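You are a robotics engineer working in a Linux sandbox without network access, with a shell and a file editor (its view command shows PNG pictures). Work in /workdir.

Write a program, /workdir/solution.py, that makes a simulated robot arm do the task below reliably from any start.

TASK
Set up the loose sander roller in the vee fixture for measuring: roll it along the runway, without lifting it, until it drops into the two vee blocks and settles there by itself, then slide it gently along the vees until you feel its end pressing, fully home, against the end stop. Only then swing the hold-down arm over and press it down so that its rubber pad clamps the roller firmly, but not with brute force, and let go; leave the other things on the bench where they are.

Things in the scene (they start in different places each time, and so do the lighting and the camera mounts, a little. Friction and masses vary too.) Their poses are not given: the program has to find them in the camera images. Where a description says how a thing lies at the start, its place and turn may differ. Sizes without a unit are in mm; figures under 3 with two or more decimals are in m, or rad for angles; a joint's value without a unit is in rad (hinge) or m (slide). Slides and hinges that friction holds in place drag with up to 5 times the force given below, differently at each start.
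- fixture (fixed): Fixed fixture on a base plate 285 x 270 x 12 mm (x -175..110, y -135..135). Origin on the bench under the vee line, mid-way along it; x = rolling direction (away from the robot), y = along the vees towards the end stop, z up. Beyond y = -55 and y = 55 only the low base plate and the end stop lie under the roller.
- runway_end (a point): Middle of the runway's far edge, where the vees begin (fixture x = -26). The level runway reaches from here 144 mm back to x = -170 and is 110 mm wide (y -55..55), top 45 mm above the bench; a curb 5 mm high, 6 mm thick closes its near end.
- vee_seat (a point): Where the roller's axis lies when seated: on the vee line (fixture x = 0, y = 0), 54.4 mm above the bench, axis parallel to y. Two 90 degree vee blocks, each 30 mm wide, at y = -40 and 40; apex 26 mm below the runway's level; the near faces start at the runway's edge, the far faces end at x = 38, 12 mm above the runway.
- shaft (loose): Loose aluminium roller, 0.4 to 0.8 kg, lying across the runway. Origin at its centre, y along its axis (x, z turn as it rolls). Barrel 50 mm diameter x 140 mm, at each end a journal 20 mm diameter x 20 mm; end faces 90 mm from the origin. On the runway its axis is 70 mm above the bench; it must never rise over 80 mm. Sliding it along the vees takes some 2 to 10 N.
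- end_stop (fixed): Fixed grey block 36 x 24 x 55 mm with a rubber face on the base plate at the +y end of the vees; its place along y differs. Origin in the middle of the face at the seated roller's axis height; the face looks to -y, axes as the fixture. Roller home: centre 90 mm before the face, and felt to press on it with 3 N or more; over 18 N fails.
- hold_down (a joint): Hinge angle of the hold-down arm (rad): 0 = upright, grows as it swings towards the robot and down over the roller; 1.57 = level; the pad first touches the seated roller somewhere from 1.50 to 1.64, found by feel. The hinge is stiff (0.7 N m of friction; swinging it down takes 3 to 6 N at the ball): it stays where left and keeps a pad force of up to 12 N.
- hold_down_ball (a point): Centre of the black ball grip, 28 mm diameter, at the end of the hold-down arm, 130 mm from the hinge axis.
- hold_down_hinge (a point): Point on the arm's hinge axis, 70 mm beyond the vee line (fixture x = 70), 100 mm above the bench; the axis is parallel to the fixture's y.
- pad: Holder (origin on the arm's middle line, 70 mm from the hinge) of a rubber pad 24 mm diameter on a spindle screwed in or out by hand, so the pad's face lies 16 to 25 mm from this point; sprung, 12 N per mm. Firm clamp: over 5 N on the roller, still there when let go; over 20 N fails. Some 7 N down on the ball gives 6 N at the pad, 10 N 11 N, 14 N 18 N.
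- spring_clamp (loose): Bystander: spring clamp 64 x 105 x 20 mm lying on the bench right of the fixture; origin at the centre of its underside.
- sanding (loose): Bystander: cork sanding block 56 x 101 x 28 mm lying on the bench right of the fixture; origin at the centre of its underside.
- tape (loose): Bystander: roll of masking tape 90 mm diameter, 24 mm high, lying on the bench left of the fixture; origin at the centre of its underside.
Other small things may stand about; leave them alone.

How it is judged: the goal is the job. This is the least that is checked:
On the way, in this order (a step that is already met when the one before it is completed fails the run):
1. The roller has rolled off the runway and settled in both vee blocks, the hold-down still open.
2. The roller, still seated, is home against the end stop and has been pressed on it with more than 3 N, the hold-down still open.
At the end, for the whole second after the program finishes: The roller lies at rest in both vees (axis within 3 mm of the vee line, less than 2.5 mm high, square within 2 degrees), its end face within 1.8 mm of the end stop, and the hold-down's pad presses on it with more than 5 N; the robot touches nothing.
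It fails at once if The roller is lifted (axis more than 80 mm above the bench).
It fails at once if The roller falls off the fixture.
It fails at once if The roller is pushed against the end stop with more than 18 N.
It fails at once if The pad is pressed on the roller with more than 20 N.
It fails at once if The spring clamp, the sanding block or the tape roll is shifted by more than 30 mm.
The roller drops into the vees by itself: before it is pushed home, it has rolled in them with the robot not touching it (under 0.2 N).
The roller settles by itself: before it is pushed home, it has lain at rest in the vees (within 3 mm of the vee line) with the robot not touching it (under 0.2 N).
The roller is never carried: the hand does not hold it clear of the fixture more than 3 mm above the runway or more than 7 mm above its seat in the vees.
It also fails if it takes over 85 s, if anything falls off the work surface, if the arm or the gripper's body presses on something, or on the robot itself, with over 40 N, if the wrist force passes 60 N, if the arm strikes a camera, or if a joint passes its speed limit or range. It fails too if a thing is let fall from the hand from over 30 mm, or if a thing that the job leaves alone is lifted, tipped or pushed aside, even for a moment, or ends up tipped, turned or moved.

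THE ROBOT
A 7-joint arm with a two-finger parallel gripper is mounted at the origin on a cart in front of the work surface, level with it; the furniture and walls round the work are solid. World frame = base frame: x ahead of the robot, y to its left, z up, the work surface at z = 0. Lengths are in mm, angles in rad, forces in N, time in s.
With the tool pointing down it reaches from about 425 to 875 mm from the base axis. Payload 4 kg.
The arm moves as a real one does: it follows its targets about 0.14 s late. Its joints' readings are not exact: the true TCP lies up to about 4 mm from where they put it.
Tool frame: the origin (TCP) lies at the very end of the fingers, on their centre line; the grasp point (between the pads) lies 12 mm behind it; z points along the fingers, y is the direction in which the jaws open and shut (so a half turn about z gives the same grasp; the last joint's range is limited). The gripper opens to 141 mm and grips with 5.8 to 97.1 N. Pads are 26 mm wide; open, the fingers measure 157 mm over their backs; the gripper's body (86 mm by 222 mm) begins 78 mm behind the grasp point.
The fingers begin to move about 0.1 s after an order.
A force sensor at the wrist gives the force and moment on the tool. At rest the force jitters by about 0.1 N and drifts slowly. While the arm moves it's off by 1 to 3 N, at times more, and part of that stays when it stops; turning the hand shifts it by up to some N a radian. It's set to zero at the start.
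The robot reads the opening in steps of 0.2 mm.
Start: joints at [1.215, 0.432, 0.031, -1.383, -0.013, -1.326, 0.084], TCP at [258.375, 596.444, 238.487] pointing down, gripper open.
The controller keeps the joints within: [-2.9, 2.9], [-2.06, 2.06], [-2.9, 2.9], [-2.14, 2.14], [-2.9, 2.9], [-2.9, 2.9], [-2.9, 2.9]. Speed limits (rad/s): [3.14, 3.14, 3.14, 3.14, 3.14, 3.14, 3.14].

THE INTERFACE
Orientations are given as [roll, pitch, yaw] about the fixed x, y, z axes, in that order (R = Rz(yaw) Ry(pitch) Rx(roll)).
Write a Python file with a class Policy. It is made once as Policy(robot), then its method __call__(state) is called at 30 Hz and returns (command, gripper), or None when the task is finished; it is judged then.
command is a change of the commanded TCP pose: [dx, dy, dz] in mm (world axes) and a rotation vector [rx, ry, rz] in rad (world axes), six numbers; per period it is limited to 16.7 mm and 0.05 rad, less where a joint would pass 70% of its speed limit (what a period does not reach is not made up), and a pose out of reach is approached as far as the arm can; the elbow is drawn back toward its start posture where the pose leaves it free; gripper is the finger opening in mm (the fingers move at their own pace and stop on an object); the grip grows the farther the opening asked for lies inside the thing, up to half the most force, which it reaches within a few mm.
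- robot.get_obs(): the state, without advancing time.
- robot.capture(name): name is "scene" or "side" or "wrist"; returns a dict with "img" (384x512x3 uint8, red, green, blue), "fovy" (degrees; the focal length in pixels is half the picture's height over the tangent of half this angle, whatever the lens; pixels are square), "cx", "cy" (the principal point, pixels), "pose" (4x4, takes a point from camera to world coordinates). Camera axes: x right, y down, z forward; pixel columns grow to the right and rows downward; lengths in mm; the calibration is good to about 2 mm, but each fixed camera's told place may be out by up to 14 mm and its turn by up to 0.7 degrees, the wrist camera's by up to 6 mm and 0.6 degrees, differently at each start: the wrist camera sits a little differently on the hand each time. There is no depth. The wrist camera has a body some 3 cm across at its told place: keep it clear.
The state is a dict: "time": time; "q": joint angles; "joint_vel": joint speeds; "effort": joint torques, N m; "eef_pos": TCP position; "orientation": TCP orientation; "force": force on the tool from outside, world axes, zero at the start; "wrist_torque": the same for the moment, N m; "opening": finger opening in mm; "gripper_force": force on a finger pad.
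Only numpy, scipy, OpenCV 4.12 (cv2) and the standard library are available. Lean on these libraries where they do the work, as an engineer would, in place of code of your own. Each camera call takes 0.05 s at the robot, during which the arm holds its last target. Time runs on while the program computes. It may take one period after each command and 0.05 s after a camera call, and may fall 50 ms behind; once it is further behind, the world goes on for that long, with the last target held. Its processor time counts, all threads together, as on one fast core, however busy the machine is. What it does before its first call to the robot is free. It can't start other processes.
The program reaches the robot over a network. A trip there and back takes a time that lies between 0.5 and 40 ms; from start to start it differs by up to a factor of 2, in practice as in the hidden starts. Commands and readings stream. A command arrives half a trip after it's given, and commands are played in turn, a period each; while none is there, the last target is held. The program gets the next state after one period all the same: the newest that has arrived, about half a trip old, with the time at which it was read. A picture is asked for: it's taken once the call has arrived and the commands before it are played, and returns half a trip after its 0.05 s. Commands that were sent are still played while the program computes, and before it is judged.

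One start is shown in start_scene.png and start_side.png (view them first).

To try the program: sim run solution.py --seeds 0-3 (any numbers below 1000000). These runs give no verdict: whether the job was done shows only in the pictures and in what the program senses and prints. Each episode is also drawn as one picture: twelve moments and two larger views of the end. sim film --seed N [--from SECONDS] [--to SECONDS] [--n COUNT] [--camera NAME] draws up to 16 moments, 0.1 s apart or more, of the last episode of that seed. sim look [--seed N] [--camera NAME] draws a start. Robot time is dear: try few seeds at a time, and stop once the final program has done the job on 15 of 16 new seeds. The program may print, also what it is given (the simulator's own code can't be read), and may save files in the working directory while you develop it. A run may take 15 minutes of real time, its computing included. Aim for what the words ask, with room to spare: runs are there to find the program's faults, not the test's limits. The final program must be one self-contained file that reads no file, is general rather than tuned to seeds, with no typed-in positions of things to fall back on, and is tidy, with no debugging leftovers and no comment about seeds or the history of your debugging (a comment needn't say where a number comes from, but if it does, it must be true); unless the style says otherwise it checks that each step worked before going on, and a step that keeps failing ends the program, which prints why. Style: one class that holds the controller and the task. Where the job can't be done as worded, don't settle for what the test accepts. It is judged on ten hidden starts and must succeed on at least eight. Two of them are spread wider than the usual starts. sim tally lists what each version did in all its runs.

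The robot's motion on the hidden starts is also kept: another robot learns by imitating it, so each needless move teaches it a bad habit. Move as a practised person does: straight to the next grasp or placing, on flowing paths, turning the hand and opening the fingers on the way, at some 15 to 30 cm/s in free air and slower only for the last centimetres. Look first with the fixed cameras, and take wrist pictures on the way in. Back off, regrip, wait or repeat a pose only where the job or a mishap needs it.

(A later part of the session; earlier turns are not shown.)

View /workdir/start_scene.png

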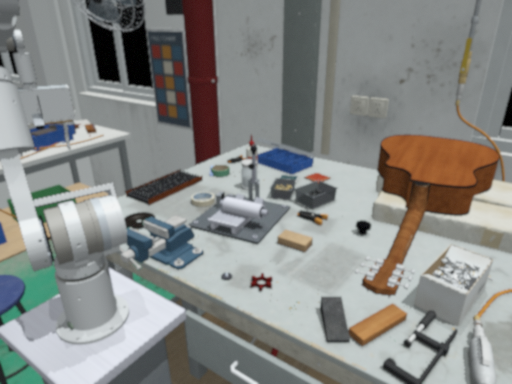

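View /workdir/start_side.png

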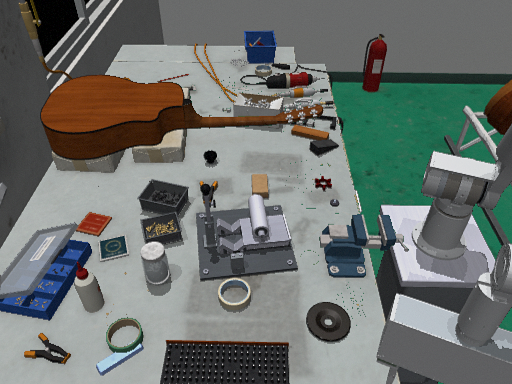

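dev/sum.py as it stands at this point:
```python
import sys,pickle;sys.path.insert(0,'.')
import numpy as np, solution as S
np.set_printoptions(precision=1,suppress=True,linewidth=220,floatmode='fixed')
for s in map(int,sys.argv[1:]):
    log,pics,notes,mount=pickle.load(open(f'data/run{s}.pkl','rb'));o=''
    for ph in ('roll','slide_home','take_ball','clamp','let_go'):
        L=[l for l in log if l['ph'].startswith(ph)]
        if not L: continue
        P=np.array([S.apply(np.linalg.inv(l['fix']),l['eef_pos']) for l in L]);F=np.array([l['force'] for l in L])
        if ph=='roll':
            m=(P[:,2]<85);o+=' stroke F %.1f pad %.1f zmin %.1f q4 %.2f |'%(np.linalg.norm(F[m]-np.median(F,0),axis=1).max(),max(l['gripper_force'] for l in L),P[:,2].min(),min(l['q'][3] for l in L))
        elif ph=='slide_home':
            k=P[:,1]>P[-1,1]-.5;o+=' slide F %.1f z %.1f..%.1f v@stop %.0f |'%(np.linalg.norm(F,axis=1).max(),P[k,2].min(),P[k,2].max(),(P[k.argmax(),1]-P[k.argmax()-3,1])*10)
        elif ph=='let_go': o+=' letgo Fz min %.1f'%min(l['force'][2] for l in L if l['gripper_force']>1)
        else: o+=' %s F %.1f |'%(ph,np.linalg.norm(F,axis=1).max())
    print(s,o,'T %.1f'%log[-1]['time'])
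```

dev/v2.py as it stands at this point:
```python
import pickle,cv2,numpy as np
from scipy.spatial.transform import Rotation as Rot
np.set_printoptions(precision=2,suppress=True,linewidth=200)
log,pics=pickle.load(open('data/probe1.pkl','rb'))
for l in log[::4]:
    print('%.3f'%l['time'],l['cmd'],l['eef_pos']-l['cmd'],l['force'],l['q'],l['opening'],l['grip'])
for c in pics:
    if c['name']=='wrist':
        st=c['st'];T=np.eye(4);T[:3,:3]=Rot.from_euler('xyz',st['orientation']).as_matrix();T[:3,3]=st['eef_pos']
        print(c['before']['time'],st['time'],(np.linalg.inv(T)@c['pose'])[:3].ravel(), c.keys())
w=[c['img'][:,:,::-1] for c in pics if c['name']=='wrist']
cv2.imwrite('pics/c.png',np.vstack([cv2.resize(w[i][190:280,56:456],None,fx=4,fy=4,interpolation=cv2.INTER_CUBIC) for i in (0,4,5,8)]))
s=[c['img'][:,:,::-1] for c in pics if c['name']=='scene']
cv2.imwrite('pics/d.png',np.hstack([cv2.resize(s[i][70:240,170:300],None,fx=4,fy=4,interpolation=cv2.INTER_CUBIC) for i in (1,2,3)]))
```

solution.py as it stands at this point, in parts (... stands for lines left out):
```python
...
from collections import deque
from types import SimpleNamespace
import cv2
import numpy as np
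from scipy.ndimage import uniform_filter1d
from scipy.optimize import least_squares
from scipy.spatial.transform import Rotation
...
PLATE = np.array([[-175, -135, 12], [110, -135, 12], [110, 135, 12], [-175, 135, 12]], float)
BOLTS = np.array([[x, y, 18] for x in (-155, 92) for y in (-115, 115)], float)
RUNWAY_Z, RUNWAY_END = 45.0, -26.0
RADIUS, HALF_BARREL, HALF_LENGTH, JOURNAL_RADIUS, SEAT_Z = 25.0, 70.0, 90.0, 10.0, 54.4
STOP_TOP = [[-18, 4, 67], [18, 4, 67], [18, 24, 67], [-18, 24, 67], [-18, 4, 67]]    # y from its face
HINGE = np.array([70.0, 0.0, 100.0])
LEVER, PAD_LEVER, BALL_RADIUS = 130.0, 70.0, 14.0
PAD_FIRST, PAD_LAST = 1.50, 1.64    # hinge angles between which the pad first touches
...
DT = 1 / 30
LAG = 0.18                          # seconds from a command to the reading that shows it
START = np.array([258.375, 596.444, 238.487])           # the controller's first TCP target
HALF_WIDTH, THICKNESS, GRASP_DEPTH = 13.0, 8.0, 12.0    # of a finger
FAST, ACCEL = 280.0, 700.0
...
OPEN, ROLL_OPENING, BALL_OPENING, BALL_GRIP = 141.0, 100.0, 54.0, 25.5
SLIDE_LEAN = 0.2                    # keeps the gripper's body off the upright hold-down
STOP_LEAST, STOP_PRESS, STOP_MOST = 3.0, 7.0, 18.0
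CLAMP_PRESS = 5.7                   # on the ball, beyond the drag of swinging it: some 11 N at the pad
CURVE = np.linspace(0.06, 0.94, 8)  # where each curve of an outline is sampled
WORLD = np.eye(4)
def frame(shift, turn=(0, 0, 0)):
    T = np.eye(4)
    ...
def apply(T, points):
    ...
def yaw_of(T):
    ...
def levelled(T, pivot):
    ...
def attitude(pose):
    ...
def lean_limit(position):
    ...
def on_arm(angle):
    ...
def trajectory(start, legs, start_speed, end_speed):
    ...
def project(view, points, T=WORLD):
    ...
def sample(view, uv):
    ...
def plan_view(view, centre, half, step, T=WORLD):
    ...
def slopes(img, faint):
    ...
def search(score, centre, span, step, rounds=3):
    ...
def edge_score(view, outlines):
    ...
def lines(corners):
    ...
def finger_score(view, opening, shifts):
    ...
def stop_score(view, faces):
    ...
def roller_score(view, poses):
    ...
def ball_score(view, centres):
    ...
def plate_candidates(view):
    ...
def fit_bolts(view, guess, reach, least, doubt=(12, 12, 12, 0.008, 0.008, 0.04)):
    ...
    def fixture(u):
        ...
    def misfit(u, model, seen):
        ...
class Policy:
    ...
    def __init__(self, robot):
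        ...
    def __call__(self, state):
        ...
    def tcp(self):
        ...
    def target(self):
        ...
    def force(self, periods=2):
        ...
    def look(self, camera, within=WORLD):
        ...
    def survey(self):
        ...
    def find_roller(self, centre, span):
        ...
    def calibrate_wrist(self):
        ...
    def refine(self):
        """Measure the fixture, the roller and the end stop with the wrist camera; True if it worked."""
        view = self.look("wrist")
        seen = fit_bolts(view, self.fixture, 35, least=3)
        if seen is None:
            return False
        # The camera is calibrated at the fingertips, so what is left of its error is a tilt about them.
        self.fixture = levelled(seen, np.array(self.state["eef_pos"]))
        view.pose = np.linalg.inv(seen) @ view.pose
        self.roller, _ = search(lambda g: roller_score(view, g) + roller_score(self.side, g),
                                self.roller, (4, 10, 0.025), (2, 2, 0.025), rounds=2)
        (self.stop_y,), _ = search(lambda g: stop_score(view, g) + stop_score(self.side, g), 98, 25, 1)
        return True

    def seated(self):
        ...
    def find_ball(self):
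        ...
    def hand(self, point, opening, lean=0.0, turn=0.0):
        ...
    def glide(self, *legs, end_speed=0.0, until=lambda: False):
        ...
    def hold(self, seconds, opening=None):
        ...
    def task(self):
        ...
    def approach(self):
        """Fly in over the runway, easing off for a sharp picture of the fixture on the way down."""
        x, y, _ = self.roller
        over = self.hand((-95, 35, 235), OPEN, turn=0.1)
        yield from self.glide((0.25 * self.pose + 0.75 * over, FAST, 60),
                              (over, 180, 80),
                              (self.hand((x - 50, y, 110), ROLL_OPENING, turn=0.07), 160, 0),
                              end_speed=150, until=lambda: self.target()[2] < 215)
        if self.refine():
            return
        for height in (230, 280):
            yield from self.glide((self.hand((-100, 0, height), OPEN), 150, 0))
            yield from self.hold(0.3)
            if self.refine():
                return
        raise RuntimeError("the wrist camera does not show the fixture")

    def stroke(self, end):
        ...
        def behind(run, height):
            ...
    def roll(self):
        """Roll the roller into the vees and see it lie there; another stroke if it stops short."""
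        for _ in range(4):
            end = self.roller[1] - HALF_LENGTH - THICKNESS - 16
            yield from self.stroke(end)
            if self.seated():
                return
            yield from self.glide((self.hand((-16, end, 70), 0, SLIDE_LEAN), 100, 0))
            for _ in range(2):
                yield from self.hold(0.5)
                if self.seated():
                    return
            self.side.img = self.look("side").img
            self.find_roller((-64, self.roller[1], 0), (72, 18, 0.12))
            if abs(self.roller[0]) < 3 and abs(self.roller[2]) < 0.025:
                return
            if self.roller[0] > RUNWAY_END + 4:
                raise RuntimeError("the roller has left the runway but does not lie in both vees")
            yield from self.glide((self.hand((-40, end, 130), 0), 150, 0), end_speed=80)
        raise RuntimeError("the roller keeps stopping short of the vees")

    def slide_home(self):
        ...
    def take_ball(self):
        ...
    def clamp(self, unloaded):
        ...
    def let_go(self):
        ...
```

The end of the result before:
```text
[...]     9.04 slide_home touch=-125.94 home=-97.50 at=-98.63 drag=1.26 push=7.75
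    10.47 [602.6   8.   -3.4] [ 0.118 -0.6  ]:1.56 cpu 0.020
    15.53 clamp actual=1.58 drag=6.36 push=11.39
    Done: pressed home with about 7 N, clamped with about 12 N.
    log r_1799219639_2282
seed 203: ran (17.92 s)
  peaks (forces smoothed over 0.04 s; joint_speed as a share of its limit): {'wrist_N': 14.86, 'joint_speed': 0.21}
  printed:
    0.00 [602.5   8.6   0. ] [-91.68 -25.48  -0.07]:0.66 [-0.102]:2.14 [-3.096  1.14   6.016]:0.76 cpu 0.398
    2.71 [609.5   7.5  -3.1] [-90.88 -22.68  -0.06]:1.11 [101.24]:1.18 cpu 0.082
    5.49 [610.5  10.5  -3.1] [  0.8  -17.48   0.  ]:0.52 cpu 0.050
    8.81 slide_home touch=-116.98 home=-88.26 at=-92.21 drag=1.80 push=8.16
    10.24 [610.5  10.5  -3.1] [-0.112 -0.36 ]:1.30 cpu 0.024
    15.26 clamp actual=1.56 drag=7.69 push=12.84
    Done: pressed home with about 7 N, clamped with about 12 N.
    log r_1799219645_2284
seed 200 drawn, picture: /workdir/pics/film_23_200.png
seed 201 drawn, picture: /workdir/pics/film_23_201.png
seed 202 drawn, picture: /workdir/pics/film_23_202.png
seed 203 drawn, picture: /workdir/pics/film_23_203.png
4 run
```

```bash
cd /workdir; cat > dev/ev.py <<'E'
import sys,pickle,time;sys.path.insert(0,'.')
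import numpy as np, solution as S, cv2
np.set_printoptions(precision=3,suppress=True,linewidth=200)
ims=[]
for s in (0,1,2,3,4,5,100,101,102,103,104,105,200,201,202,203):
    log,pics,notes,mount=pickle.load(open(f'data/run{s}.pkl','rb'))
    cur=[None]
    class R:
        def capture(r,n): return cur[0]
    p=S.Policy(R());p.state=log[0];cur[0]=pics[0];p.survey();r0=p.roller;cur[0]=pics[1];p.calibrate_wrist();p.state=pics[2]['st'];cur[0]=pics[2]
    v=p.look('wrist');seen=S.fit_bolts(v,p.fixture,35,3);v.pose=np.linalg.inv(seen)@v.pose;p.refine();r1=p.roller
    rw,sw=S.search(lambda g:S.roller_score(v,g),r0,(10,12,.1),(1,1.5,.0125))
    rs,ss=S.search(lambda g:S.roller_score(p.side,g),r0,(8,12,.1),(1,1.5,.0125))
    cur[0]=pics[-4];p.seated()
    L=[l for l in log if l['ph'].startswith('slide')][-1];true=S.apply(np.linalg.inv(p.fixture),L['eef_pos'])[1]+189.5
    e=[S.search(lambda g:S.stop_score(w,g),98,25,1)[0][0]-true for w in (v,p.side)]
    print(s,'side',r0,'fine',rs,'| comb',r1,'wrist',rw,'%.2f'%sw,'| stop %.1f err %.1f'%(true,p.stop_y-true),np.round(e,1))
    y,x=np.mgrid[-30:30:.25,-30:30:.25];row=[]
    for w in (v,p.side):
        im=np.uint8(np.clip(np.exp(S.sample(w,S.project(w,np.dstack([x,true+12+y,0*x+67]))))-20,0,255))[:,:,::-1].copy();im[[88,168],::6]=(0,0,255);row.append(im)
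    ims.append(np.vstack(row))
cv2.imwrite('pics/c.png',np.vstack([np.hstack(ims[:8]),np.hstack(ims[8:])]))
E
python3 dev/ev.py; python3 dev/sum.py 200 201 202 203
```

View /workdir/pics/c.png

```text
0 side [-79.36  -30.04    0.046] fine [-79.2   -30.64    0.043] | comb [-78.56  -26.04    0.046] wrist [-78.6   -26.38    0.046] 0.48 | stop 96.9 err 2.1 [1.1 6.7]
1 side [-95.04  -30.04    0.014] fine [-94.8   -29.56    0.019] | comb [-91.84  -26.04    0.049] wrist [-91.64 -25.54   0.05] 0.46 | stop 90.1 err 2.3 [0.7 4.9]
2 side [-105.76   -39.16     0.019] fine [-106.     -38.92     0.014] | comb [-105.76   -31.56     0.019] wrist [-103.44   -31.78     0.001] 0.38 | stop 96.3 err 0.3 [-0.6  3.5]
3 side [-101.6    -25.96    -0.014] fine [-101.36   -25.96    -0.009] | comb [-100.8    -21.16    -0.014] wrist [-100.6    -21.1     -0.017] 0.44 | stop 89.7 err 2.7 [1.1 7.1]
4 side [-102.72  -17.56    0.07] fine [-102.96  -17.2     0.07] | comb [-100.72  -19.56    0.08] wrist [-100.56   -19.3      0.077] 0.47 | stop 89.7 err 1.2 [-0.1  4.2]
5 side [-105.76   -40.36     0.034] fine [-105.76   -40.72     0.032] | comb [-105.76   -37.96     0.024] wrist [-105.6    -37.       0.024] 0.49 | stop 90.0 err 1.5 [0.2 5.3]
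100 side [-68.64 -25.96   0.12] fine [-68.64  -26.56    0.118] | comb [-73.44 -23.16   0.11] wrist [-73.08  -23.32    0.115] 0.41 | stop 93.4 err 3.6 [-0.2  5.2]
101 side [-96.64  -21.4     0.026] fine [-96.88  -21.16    0.026] | comb [-92.64  -16.6     0.061] wrist [-92.8   -16.3     0.061] 0.54 | stop 97.9 err 1.7 [0.7 5.7]
102 side [-86.24  -20.44   -0.082] fine [-85.84  -20.2    -0.082] | comb [-84.24  -15.64   -0.082] wrist [-84.24  -15.94   -0.082] 0.53 | stop 91.7 err -0.7 [-0.7  4.7]
103 side [-88.    -26.44   -0.084] fine [-87.36  -26.68   -0.074] | comb [-88.    -21.64   -0.084] wrist [-80.76  -22.84   -0.006] 0.41 | stop 85.0 err 2.0 [1.  6.3]
104 side [-94.4  -24.04  -0.07] fine [-89.    -24.4    -0.145] | comb [-91.2   -23.24   -0.095] wrist [-91.16  -23.38   -0.087] 0.45 | stop 96.3 err 0.7 [-0.3  4.7]
105 side [-85.76 -25.96   0.01] fine [-85.84  -25.36    0.007] | comb [-85.76 -25.56   0.01] wrist [-86.12  -24.1     0.012] 0.44 | stop 86.1 err 2.7 [0.9 6. ]
200 side [-92.96  -35.56   -0.024] fine [-92.8   -35.32   -0.022] | comb [-92.16  -35.96   -0.024] wrist [-91.96  -32.56   -0.019] 0.45 | stop 91.5 err 0.5 [0.7 6.3]
201 side [-88.96  -19.     -0.043] fine [-88.72  -19.6    -0.035] | comb [-85.36  -18.2     0.002] wrist [-85.8   -18.4    -0.006] 0.52 | stop 92.9 err 0.1 [-0.7  2.9]
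202 side [-72.96  -32.44   -0.094] fine [-73.36  -32.44   -0.101] | comb [-74.16  -33.24   -0.049] wrist [-74.2   -33.04   -0.039] 0.48 | stop 90.9 err 1.1 [0.1 4.2]
203 side [-91.68 -25.48  -0.07] fine [-91.12  -25.72   -0.066] | comb [-90.88 -22.68  -0.06] wrist [-90.68  -22.48   -0.054] 0.47 | stop 97.3 err 3.9 [0.1 4.3]
200  stroke F 2.0 pad 0.8 zmin 52.8 q4 -2.00 | slide F 8.6 z 44.4..44.6 v@stop 9 | take_ball F 8.4 | clamp F 14.2 | letgo Fz min 9.4 T 18.5
201  stroke F 2.7 pad 0.2 zmin 53.9 q4 -2.02 | slide F 9.2 z 43.7..43.8 v@stop 8 | take_ball F 9.3 | clamp F 14.6 | letgo Fz min 8.8 T 16.9
202  stroke F 2.6 pad 0.3 zmin 52.7 q4 -1.97 | slide F 8.5 z 44.4..44.7 v@stop 7 | take_ball F 8.5 | clamp F 13.1 | letgo Fz min 8.8 T 16.7
203  stroke F 2.3 pad 0.5 zmin 52.8 q4 -2.00 | slide F 7.7 z 44.0..44.1 v@stop 9 | take_ball F 7.9 | clamp F 14.9 | letgo Fz min 8.5 T 16.5
```

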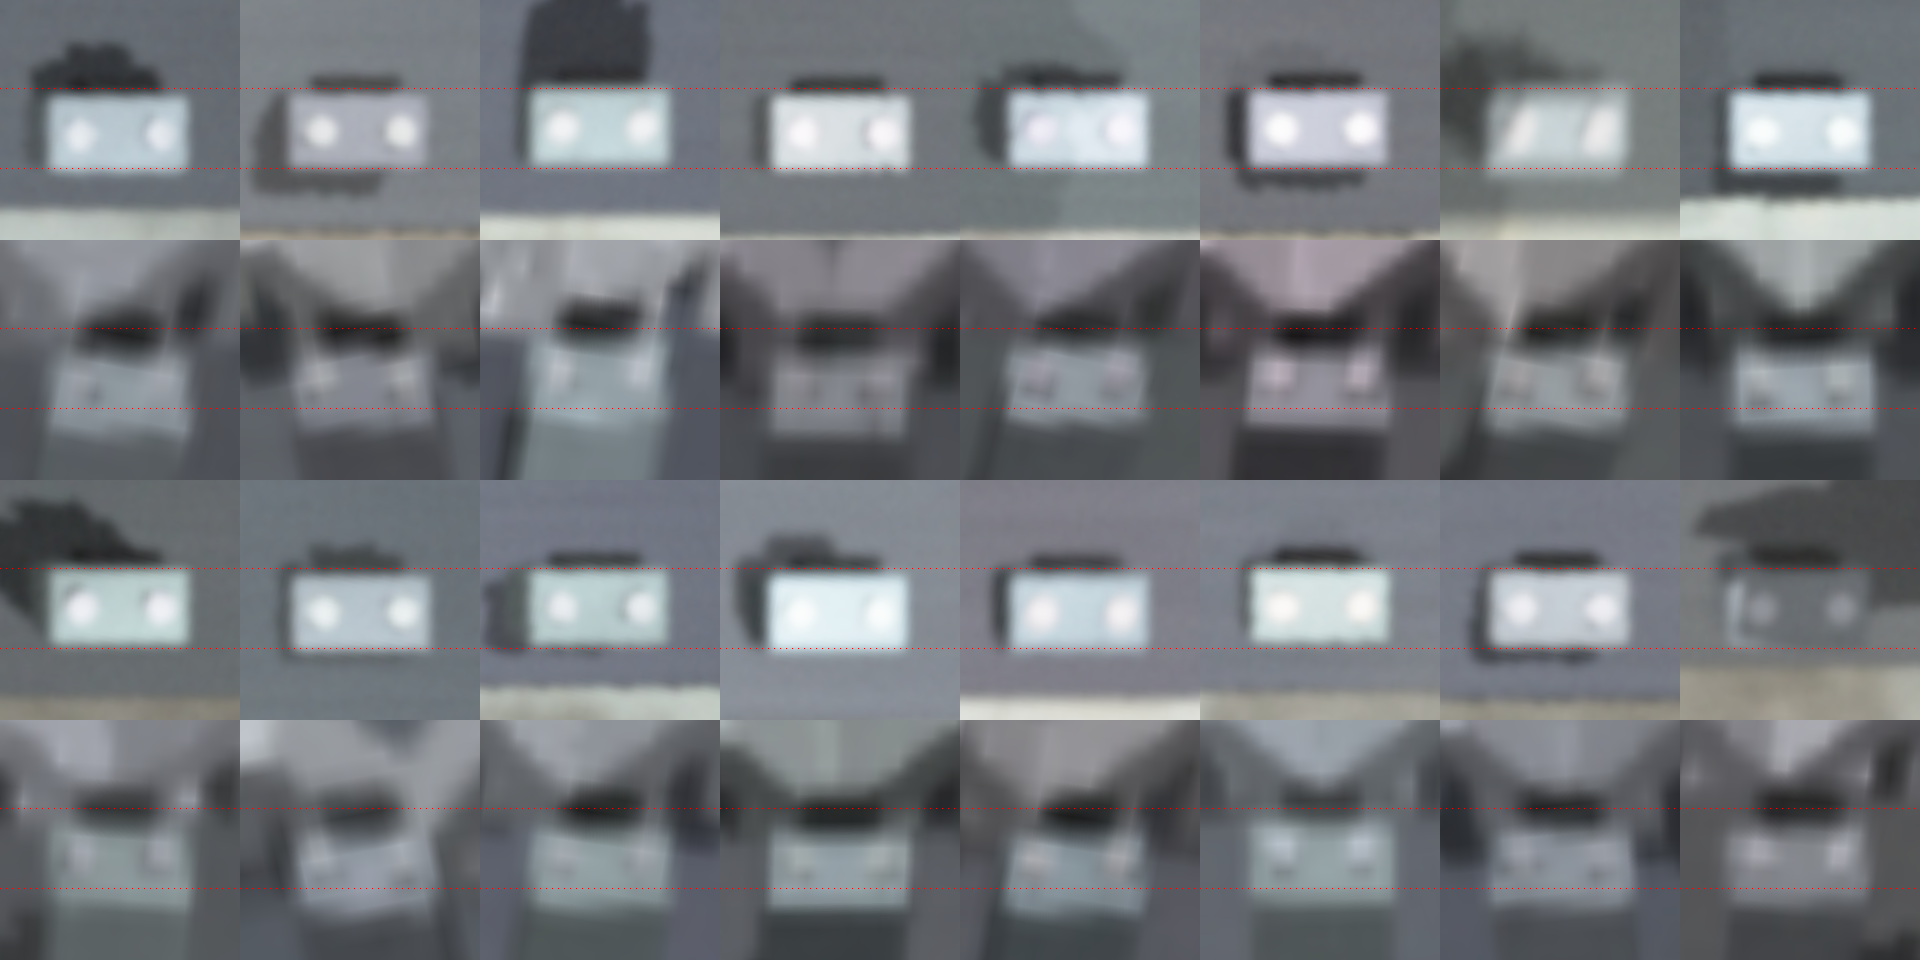

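```bash
cd /workdir; sed -i 's/^STOP_TOP = .*/STOP_TOP = [[-18, 4, 62], [18, 4, 62], [18, 24, 62], [-18, 24, 62], [-18, 4, 62]]    # y from its face/' solution.py
cat > dev/ev2.py <<'E'
import sys,pickle,time;sys.path.insert(0,'.')
import numpy as np, solution as S, cv2
ims=[]
for s in (2,103,104,202,201,1):
    log,pics,notes,mount=pickle.load(open(f'data/run{s}.pkl','rb'))
    cur=[None]
    class R:
        def capture(r,n): return cur[0]
    p=S.Policy(R());p.state=log[0];cur[0]=pics[0];p.survey();r0=p.roller;cur[0]=pics[1];p.calibrate_wrist();p.state=pics[2]['st'];cur[0]=pics[2]
    v=p.look('wrist');seen=S.fit_bolts(v,p.fixture,35,3);v.pose=np.linalg.inv(seen)@v.pose;p.refine();r=p.roller
    y,x=np.mgrid[100:-150:-.4,-160:-20:.4];row=[]
    for w in (v,p.side):
        im=np.uint8(np.clip(np.exp(S.sample(w,S.project(w,np.dstack([x,y,0*x+70]))))-20,0,255))[:,:,::-1].copy()
        for a in (-25,25):
            for b in np.linspace(-70,70,20): cv2.circle(im,(int((r[0]+a-b*r[2]+160)/.4),int((100-r[1]-b-a*r[2])/.4)),1,(0,0,255),-1)
        row.append(im)
    ims.append(np.vstack(row))
cv2.imwrite('pics/d.png',np.hstack(ims))
E
python3 dev/ev.py | sed 's/.*| stop//' | tr '\n' ';'; python3 dev/ev2.py
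```

View /workdir/pics/d.png

```text
 96.9 err 1.3 [1.3 2. ]; 90.1 err 0.7 [0.9 0.5]; 96.3 err -0.7 [-0.7 -0.7]; 89.7 err 1.3 [1.1 2.1]; 89.7 err 0.1 [0.1 0.3]; 90.0 err 0.2 [0.  0.9]; 93.4 err 0.2 [0.  0.2]; 97.9 err 0.9 [0.9 1.1]; 91.7 err -0.3 [-0.5  0.4]; 85.0 err 0.6 [0.7 1. ]; 96.3 err -0.2 [-0.2  0.2]; 86.1 err 1.0 [0.9 2. ]; 91.5 err 1.3 [1.1 1.7]; 92.9 err -0.7 [-0.5 -1.1]; 90.9 err 0.4 [0.4 0.1]; 97.3 err 0.3 [0.6 0.4];
```

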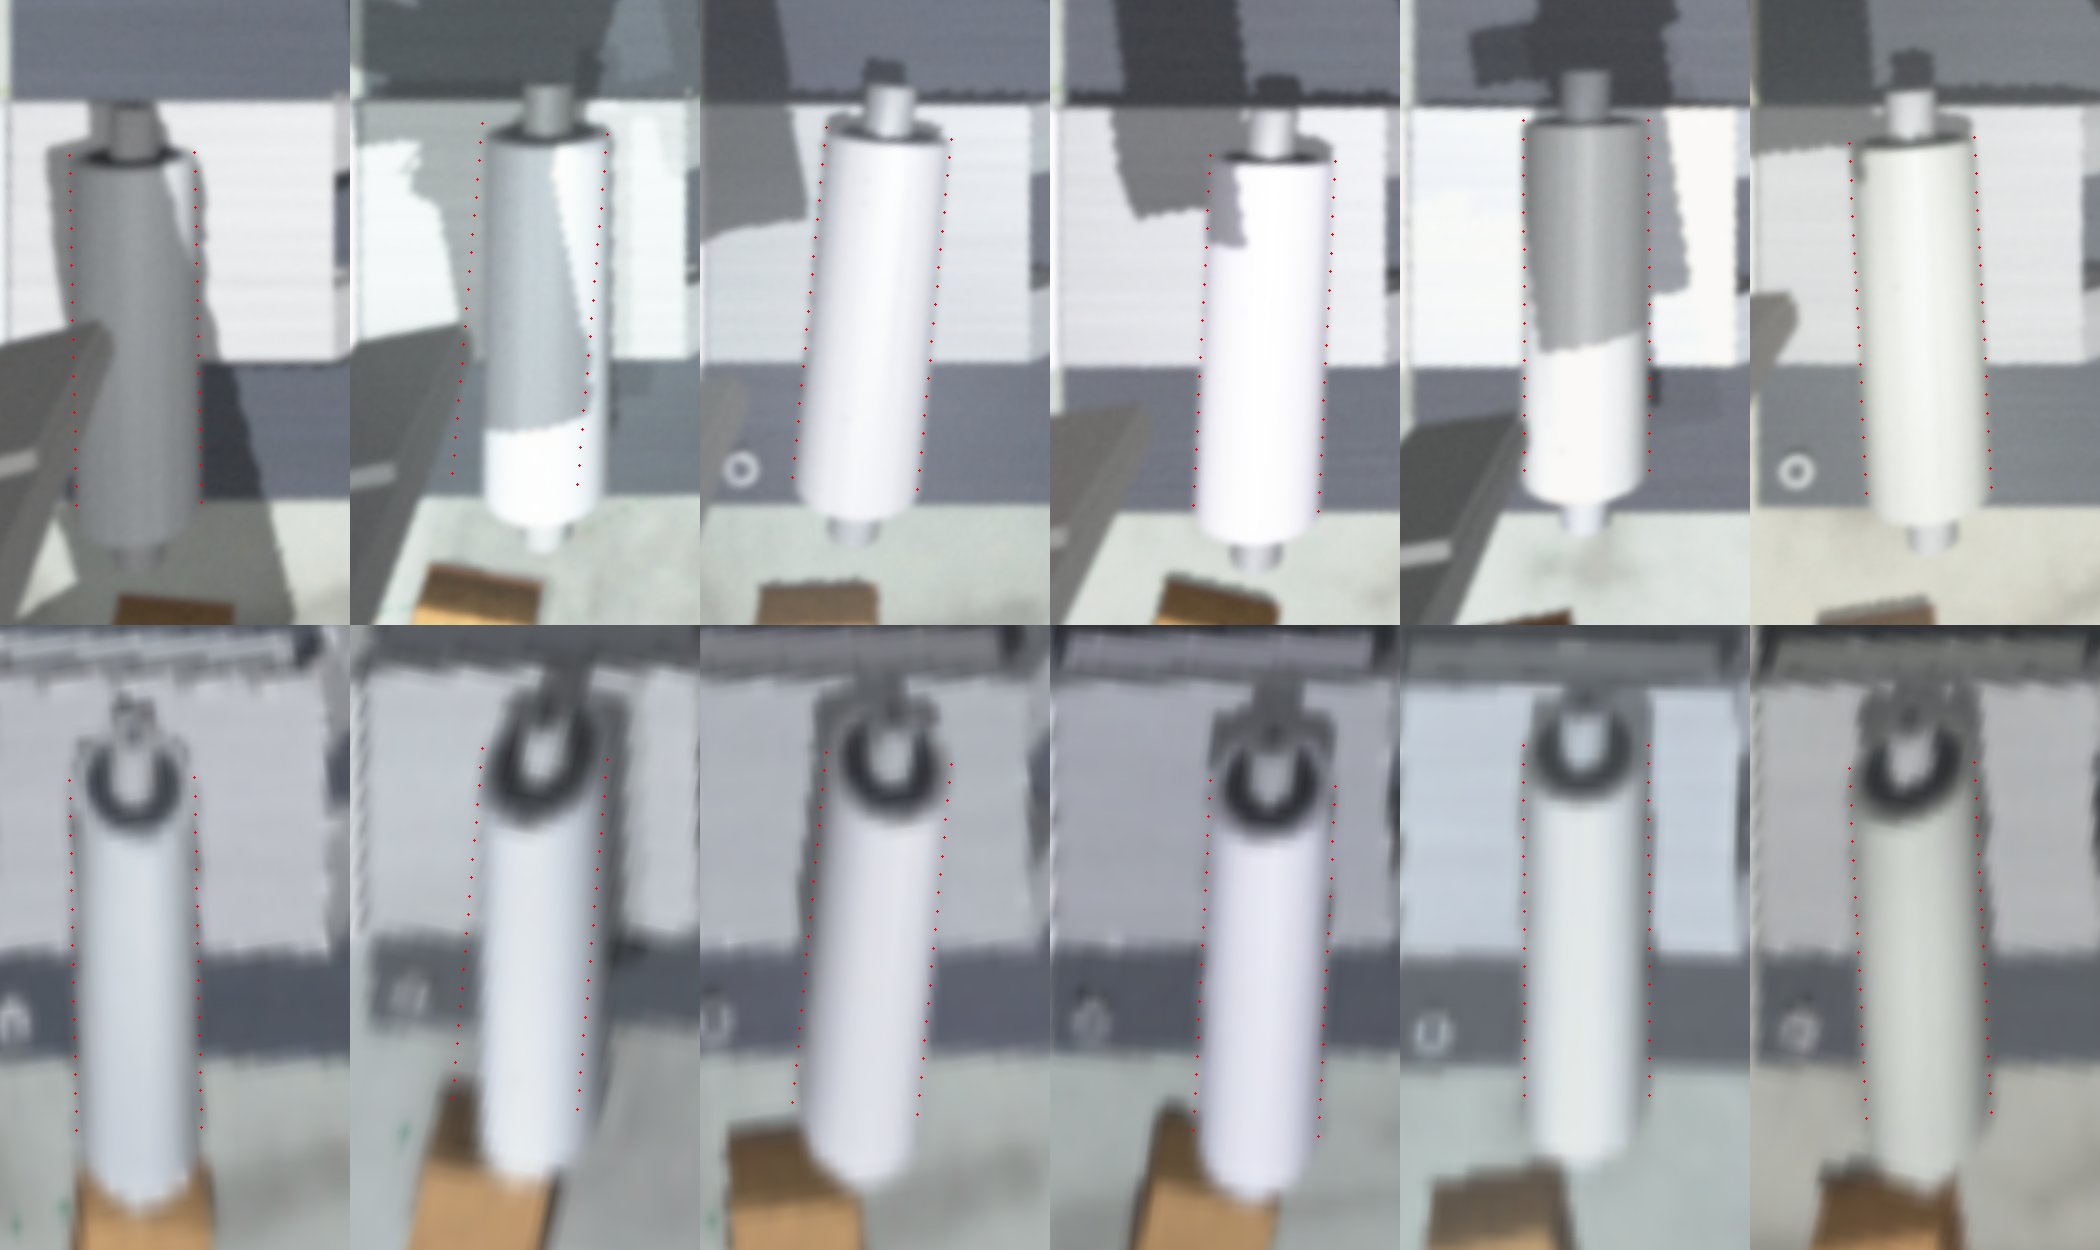

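```bash
cd /workdir; python3 - <<'E'
s=open('solution.py').read()
def rep(a,b):
    global s
    assert s.count(a)==1,(a,s.count(a)); s=s.replace(a,b)
rep('''search(lambda g: roller_score(view, g) + roller_score(self.side, g),
                                self.roller, (4, 10, 0.025), (2, 2, 0.025), rounds=2)''','''search(lambda g: roller_score(view, g), self.roller + (0, 3, 0),
                                (12, 6, 0.12), (2, 3, 0.03), rounds=2)''')
open('solution.py','w').write(s)
E
python3 dev/ev.py | sed 's/fine.*| comb/comb/; s/| stop.*//'; python3 dev/ev2.py
```

View /workdir/pics/d.png

```text
0 side [-79.36  -30.04    0.046] comb [-78.56  -25.84    0.046] wrist [-78.6   -26.38    0.046] 0.48 
1 side [-95.04  -30.04    0.014] comb [-91.84  -25.84    0.056] wrist [-91.64 -25.54   0.05] 0.46 
2 side [-105.76   -39.16     0.019] comb [-103.76   -31.96     0.001] wrist [-103.44   -31.78     0.001] 0.38 
3 side [-101.6    -25.96    -0.014] comb [-100.8   -21.16   -0.02] wrist [-100.6    -21.1     -0.017] 0.44 
4 side [-102.72  -17.56    0.07] comb [-100.72   -19.36     0.082] wrist [-100.56   -19.3      0.077] 0.47 
5 side [-105.76   -40.36     0.034] comb [-105.76   -37.36     0.022] wrist [-105.6    -37.       0.024] 0.49 
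100 side [-68.64 -25.96   0.12] comb [-73.44 -24.16   0.12] wrist [-73.08  -23.32    0.115] 0.41 
101 side [-96.64  -21.4     0.026] comb [-92.64  -16.6     0.056] wrist [-92.8   -16.3     0.061] 0.54 
102 side [-86.24  -20.44   -0.082] comb [-84.24  -16.24   -0.082] wrist [-84.24  -15.94   -0.082] 0.53 
103 side [-88.    -26.44   -0.084] comb [-80.4  -22.24   0.  ] wrist [-80.76  -22.84   -0.006] 0.41 
104 side [-94.4  -24.04  -0.07] comb [-91.2   -22.84   -0.082] wrist [-91.16  -23.38   -0.087] 0.45 
105 side [-85.76 -25.96   0.01] comb [-86.56 -24.76   0.01] wrist [-86.12  -24.1     0.012] 0.44 
200 side [-92.96  -35.56   -0.024] comb [-91.76  -32.56   -0.018] wrist [-91.96  -32.56   -0.019] 0.45 
201 side [-88.96  -19.     -0.043] comb [-85.76  -17.8    -0.001] wrist [-85.8   -18.4    -0.006] 0.52 
202 side [-72.96  -32.44   -0.094] comb [-74.16  -32.44   -0.034] wrist [-74.2   -33.04   -0.039] 0.48 
203 side [-91.68 -25.48  -0.07] comb [-90.88  -22.48   -0.052] wrist [-90.68  -22.48   -0.054] 0.47
```

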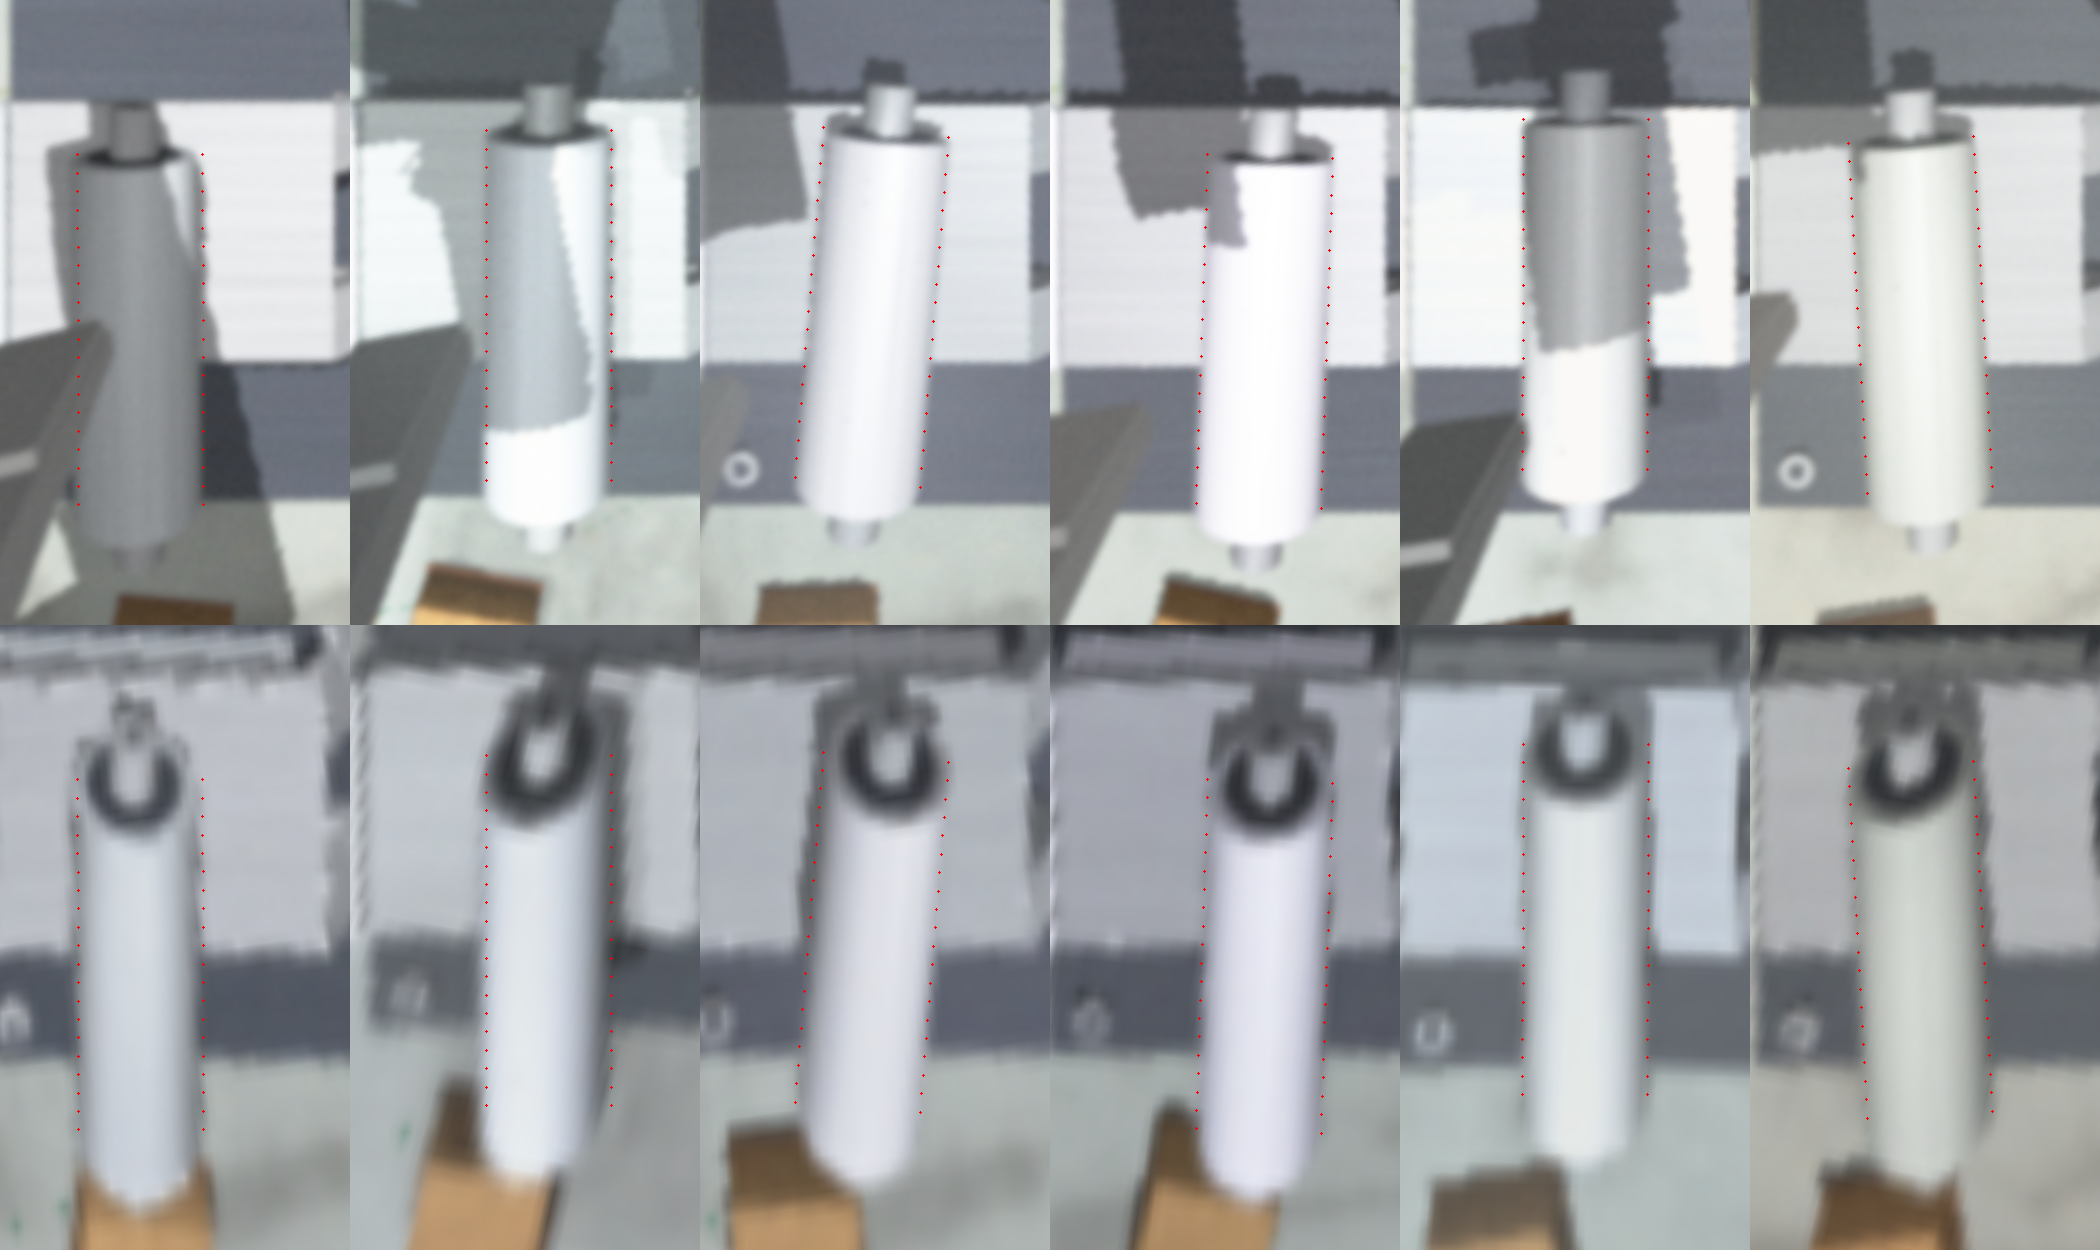

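```bash
cd /workdir; python3 - <<'E'
s=open('solution.py').read()
def rep(a,b):
    global s
    assert s.count(a)==1,(a,s.count(a)); s=s.replace(a,b)
rep("(12, 6, 0.12), (2, 3, 0.03)","(12, 9, 0.12), (2, 3, 0.03)")
rep('''        if self.refine():
            return
        for height in (230, 280):
''','''        if not self.refine():
            yield from self.hover()

    def hover(self):
        """Stop over the runway and measure from there."""
        for height in (230, 280):
''')
rep('''            yield from self.glide((self.hand((-40, end, 130), 0), 150, 0), end_speed=80)
''','''            yield from self.glide((self.hand((-50, end, 140), 0), 150, 0), end_speed=120)
            yield from self.hover()
''')
open('solution.py','w').write(s)
E
cat solution.py dev/tail.py > dev/miss.py; cat >> dev/miss.py <<'E'
_P=Policy
class Policy(_P):
    n=0
    def stroke(s,end):
        s.n+=1
        true=s.roller.copy()
        if s.n==1: s.roller=true-[34,0,0]
        yield from super().stroke(end)
        s.roller=true
E
sim run dev/miss.py --seeds 202
```

```text
seed 202: ran (25.16 s)
  peaks (forces smoothed over 0.04 s; joint_speed as a share of its limit): {'wrist_N': 13.86, 'joint_speed': 0.22}
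  printed:
    0.00 [605.1  23.2   0. ] [-72.96  -32.44   -0.094]:0.60 [0.12]:1.96 [-6.336 -1.956  2.4  ]:0.76 cpu 0.334
    2.75 [601.2   5.1  -3.4] [-74.16  -32.44   -0.034]:0.48 [91.24]:1.69 cpu 0.075
    5.67 [602.6   8.   -3.4] [  1.6   -24.04    0.012]:0.28 cpu 0.066
    6.38 [602.8   8.2  -3.4] [  4.8   -46.04   -0.018]:0.30 cpu 0.071
    6.96 [602.8   8.2  -3.4] [  4.8   -46.04   -0.012]:0.29 [-43.04 -44.44  -0.01]:0.68 cpu 0.172
    9.42 [602.2   6.4  -2.8] [-44.24  -34.24   -0.022]:0.54 [90.84]:1.64 cpu 0.096
    12.27 [602.4   8.1  -2.8] [  0.   -30.24   0.  ]:0.53 cpu 0.066
    15.98 slide_home touch=-129.74 home=-98.66 at=-98.69 drag=0.77 push=7.31
    17.42 [602.4   8.1  -2.8] [ 0.118 -0.6  ]:1.56 cpu 0.018
    22.49 clamp actual=1.59 drag=6.47 push=11.86
    Done: pressed home with about 7 N, clamped with about 13 N.
    log r_1799219912_2465
seed 202 drawn, picture: /workdir/pics/film_24_202.png
1 run
```

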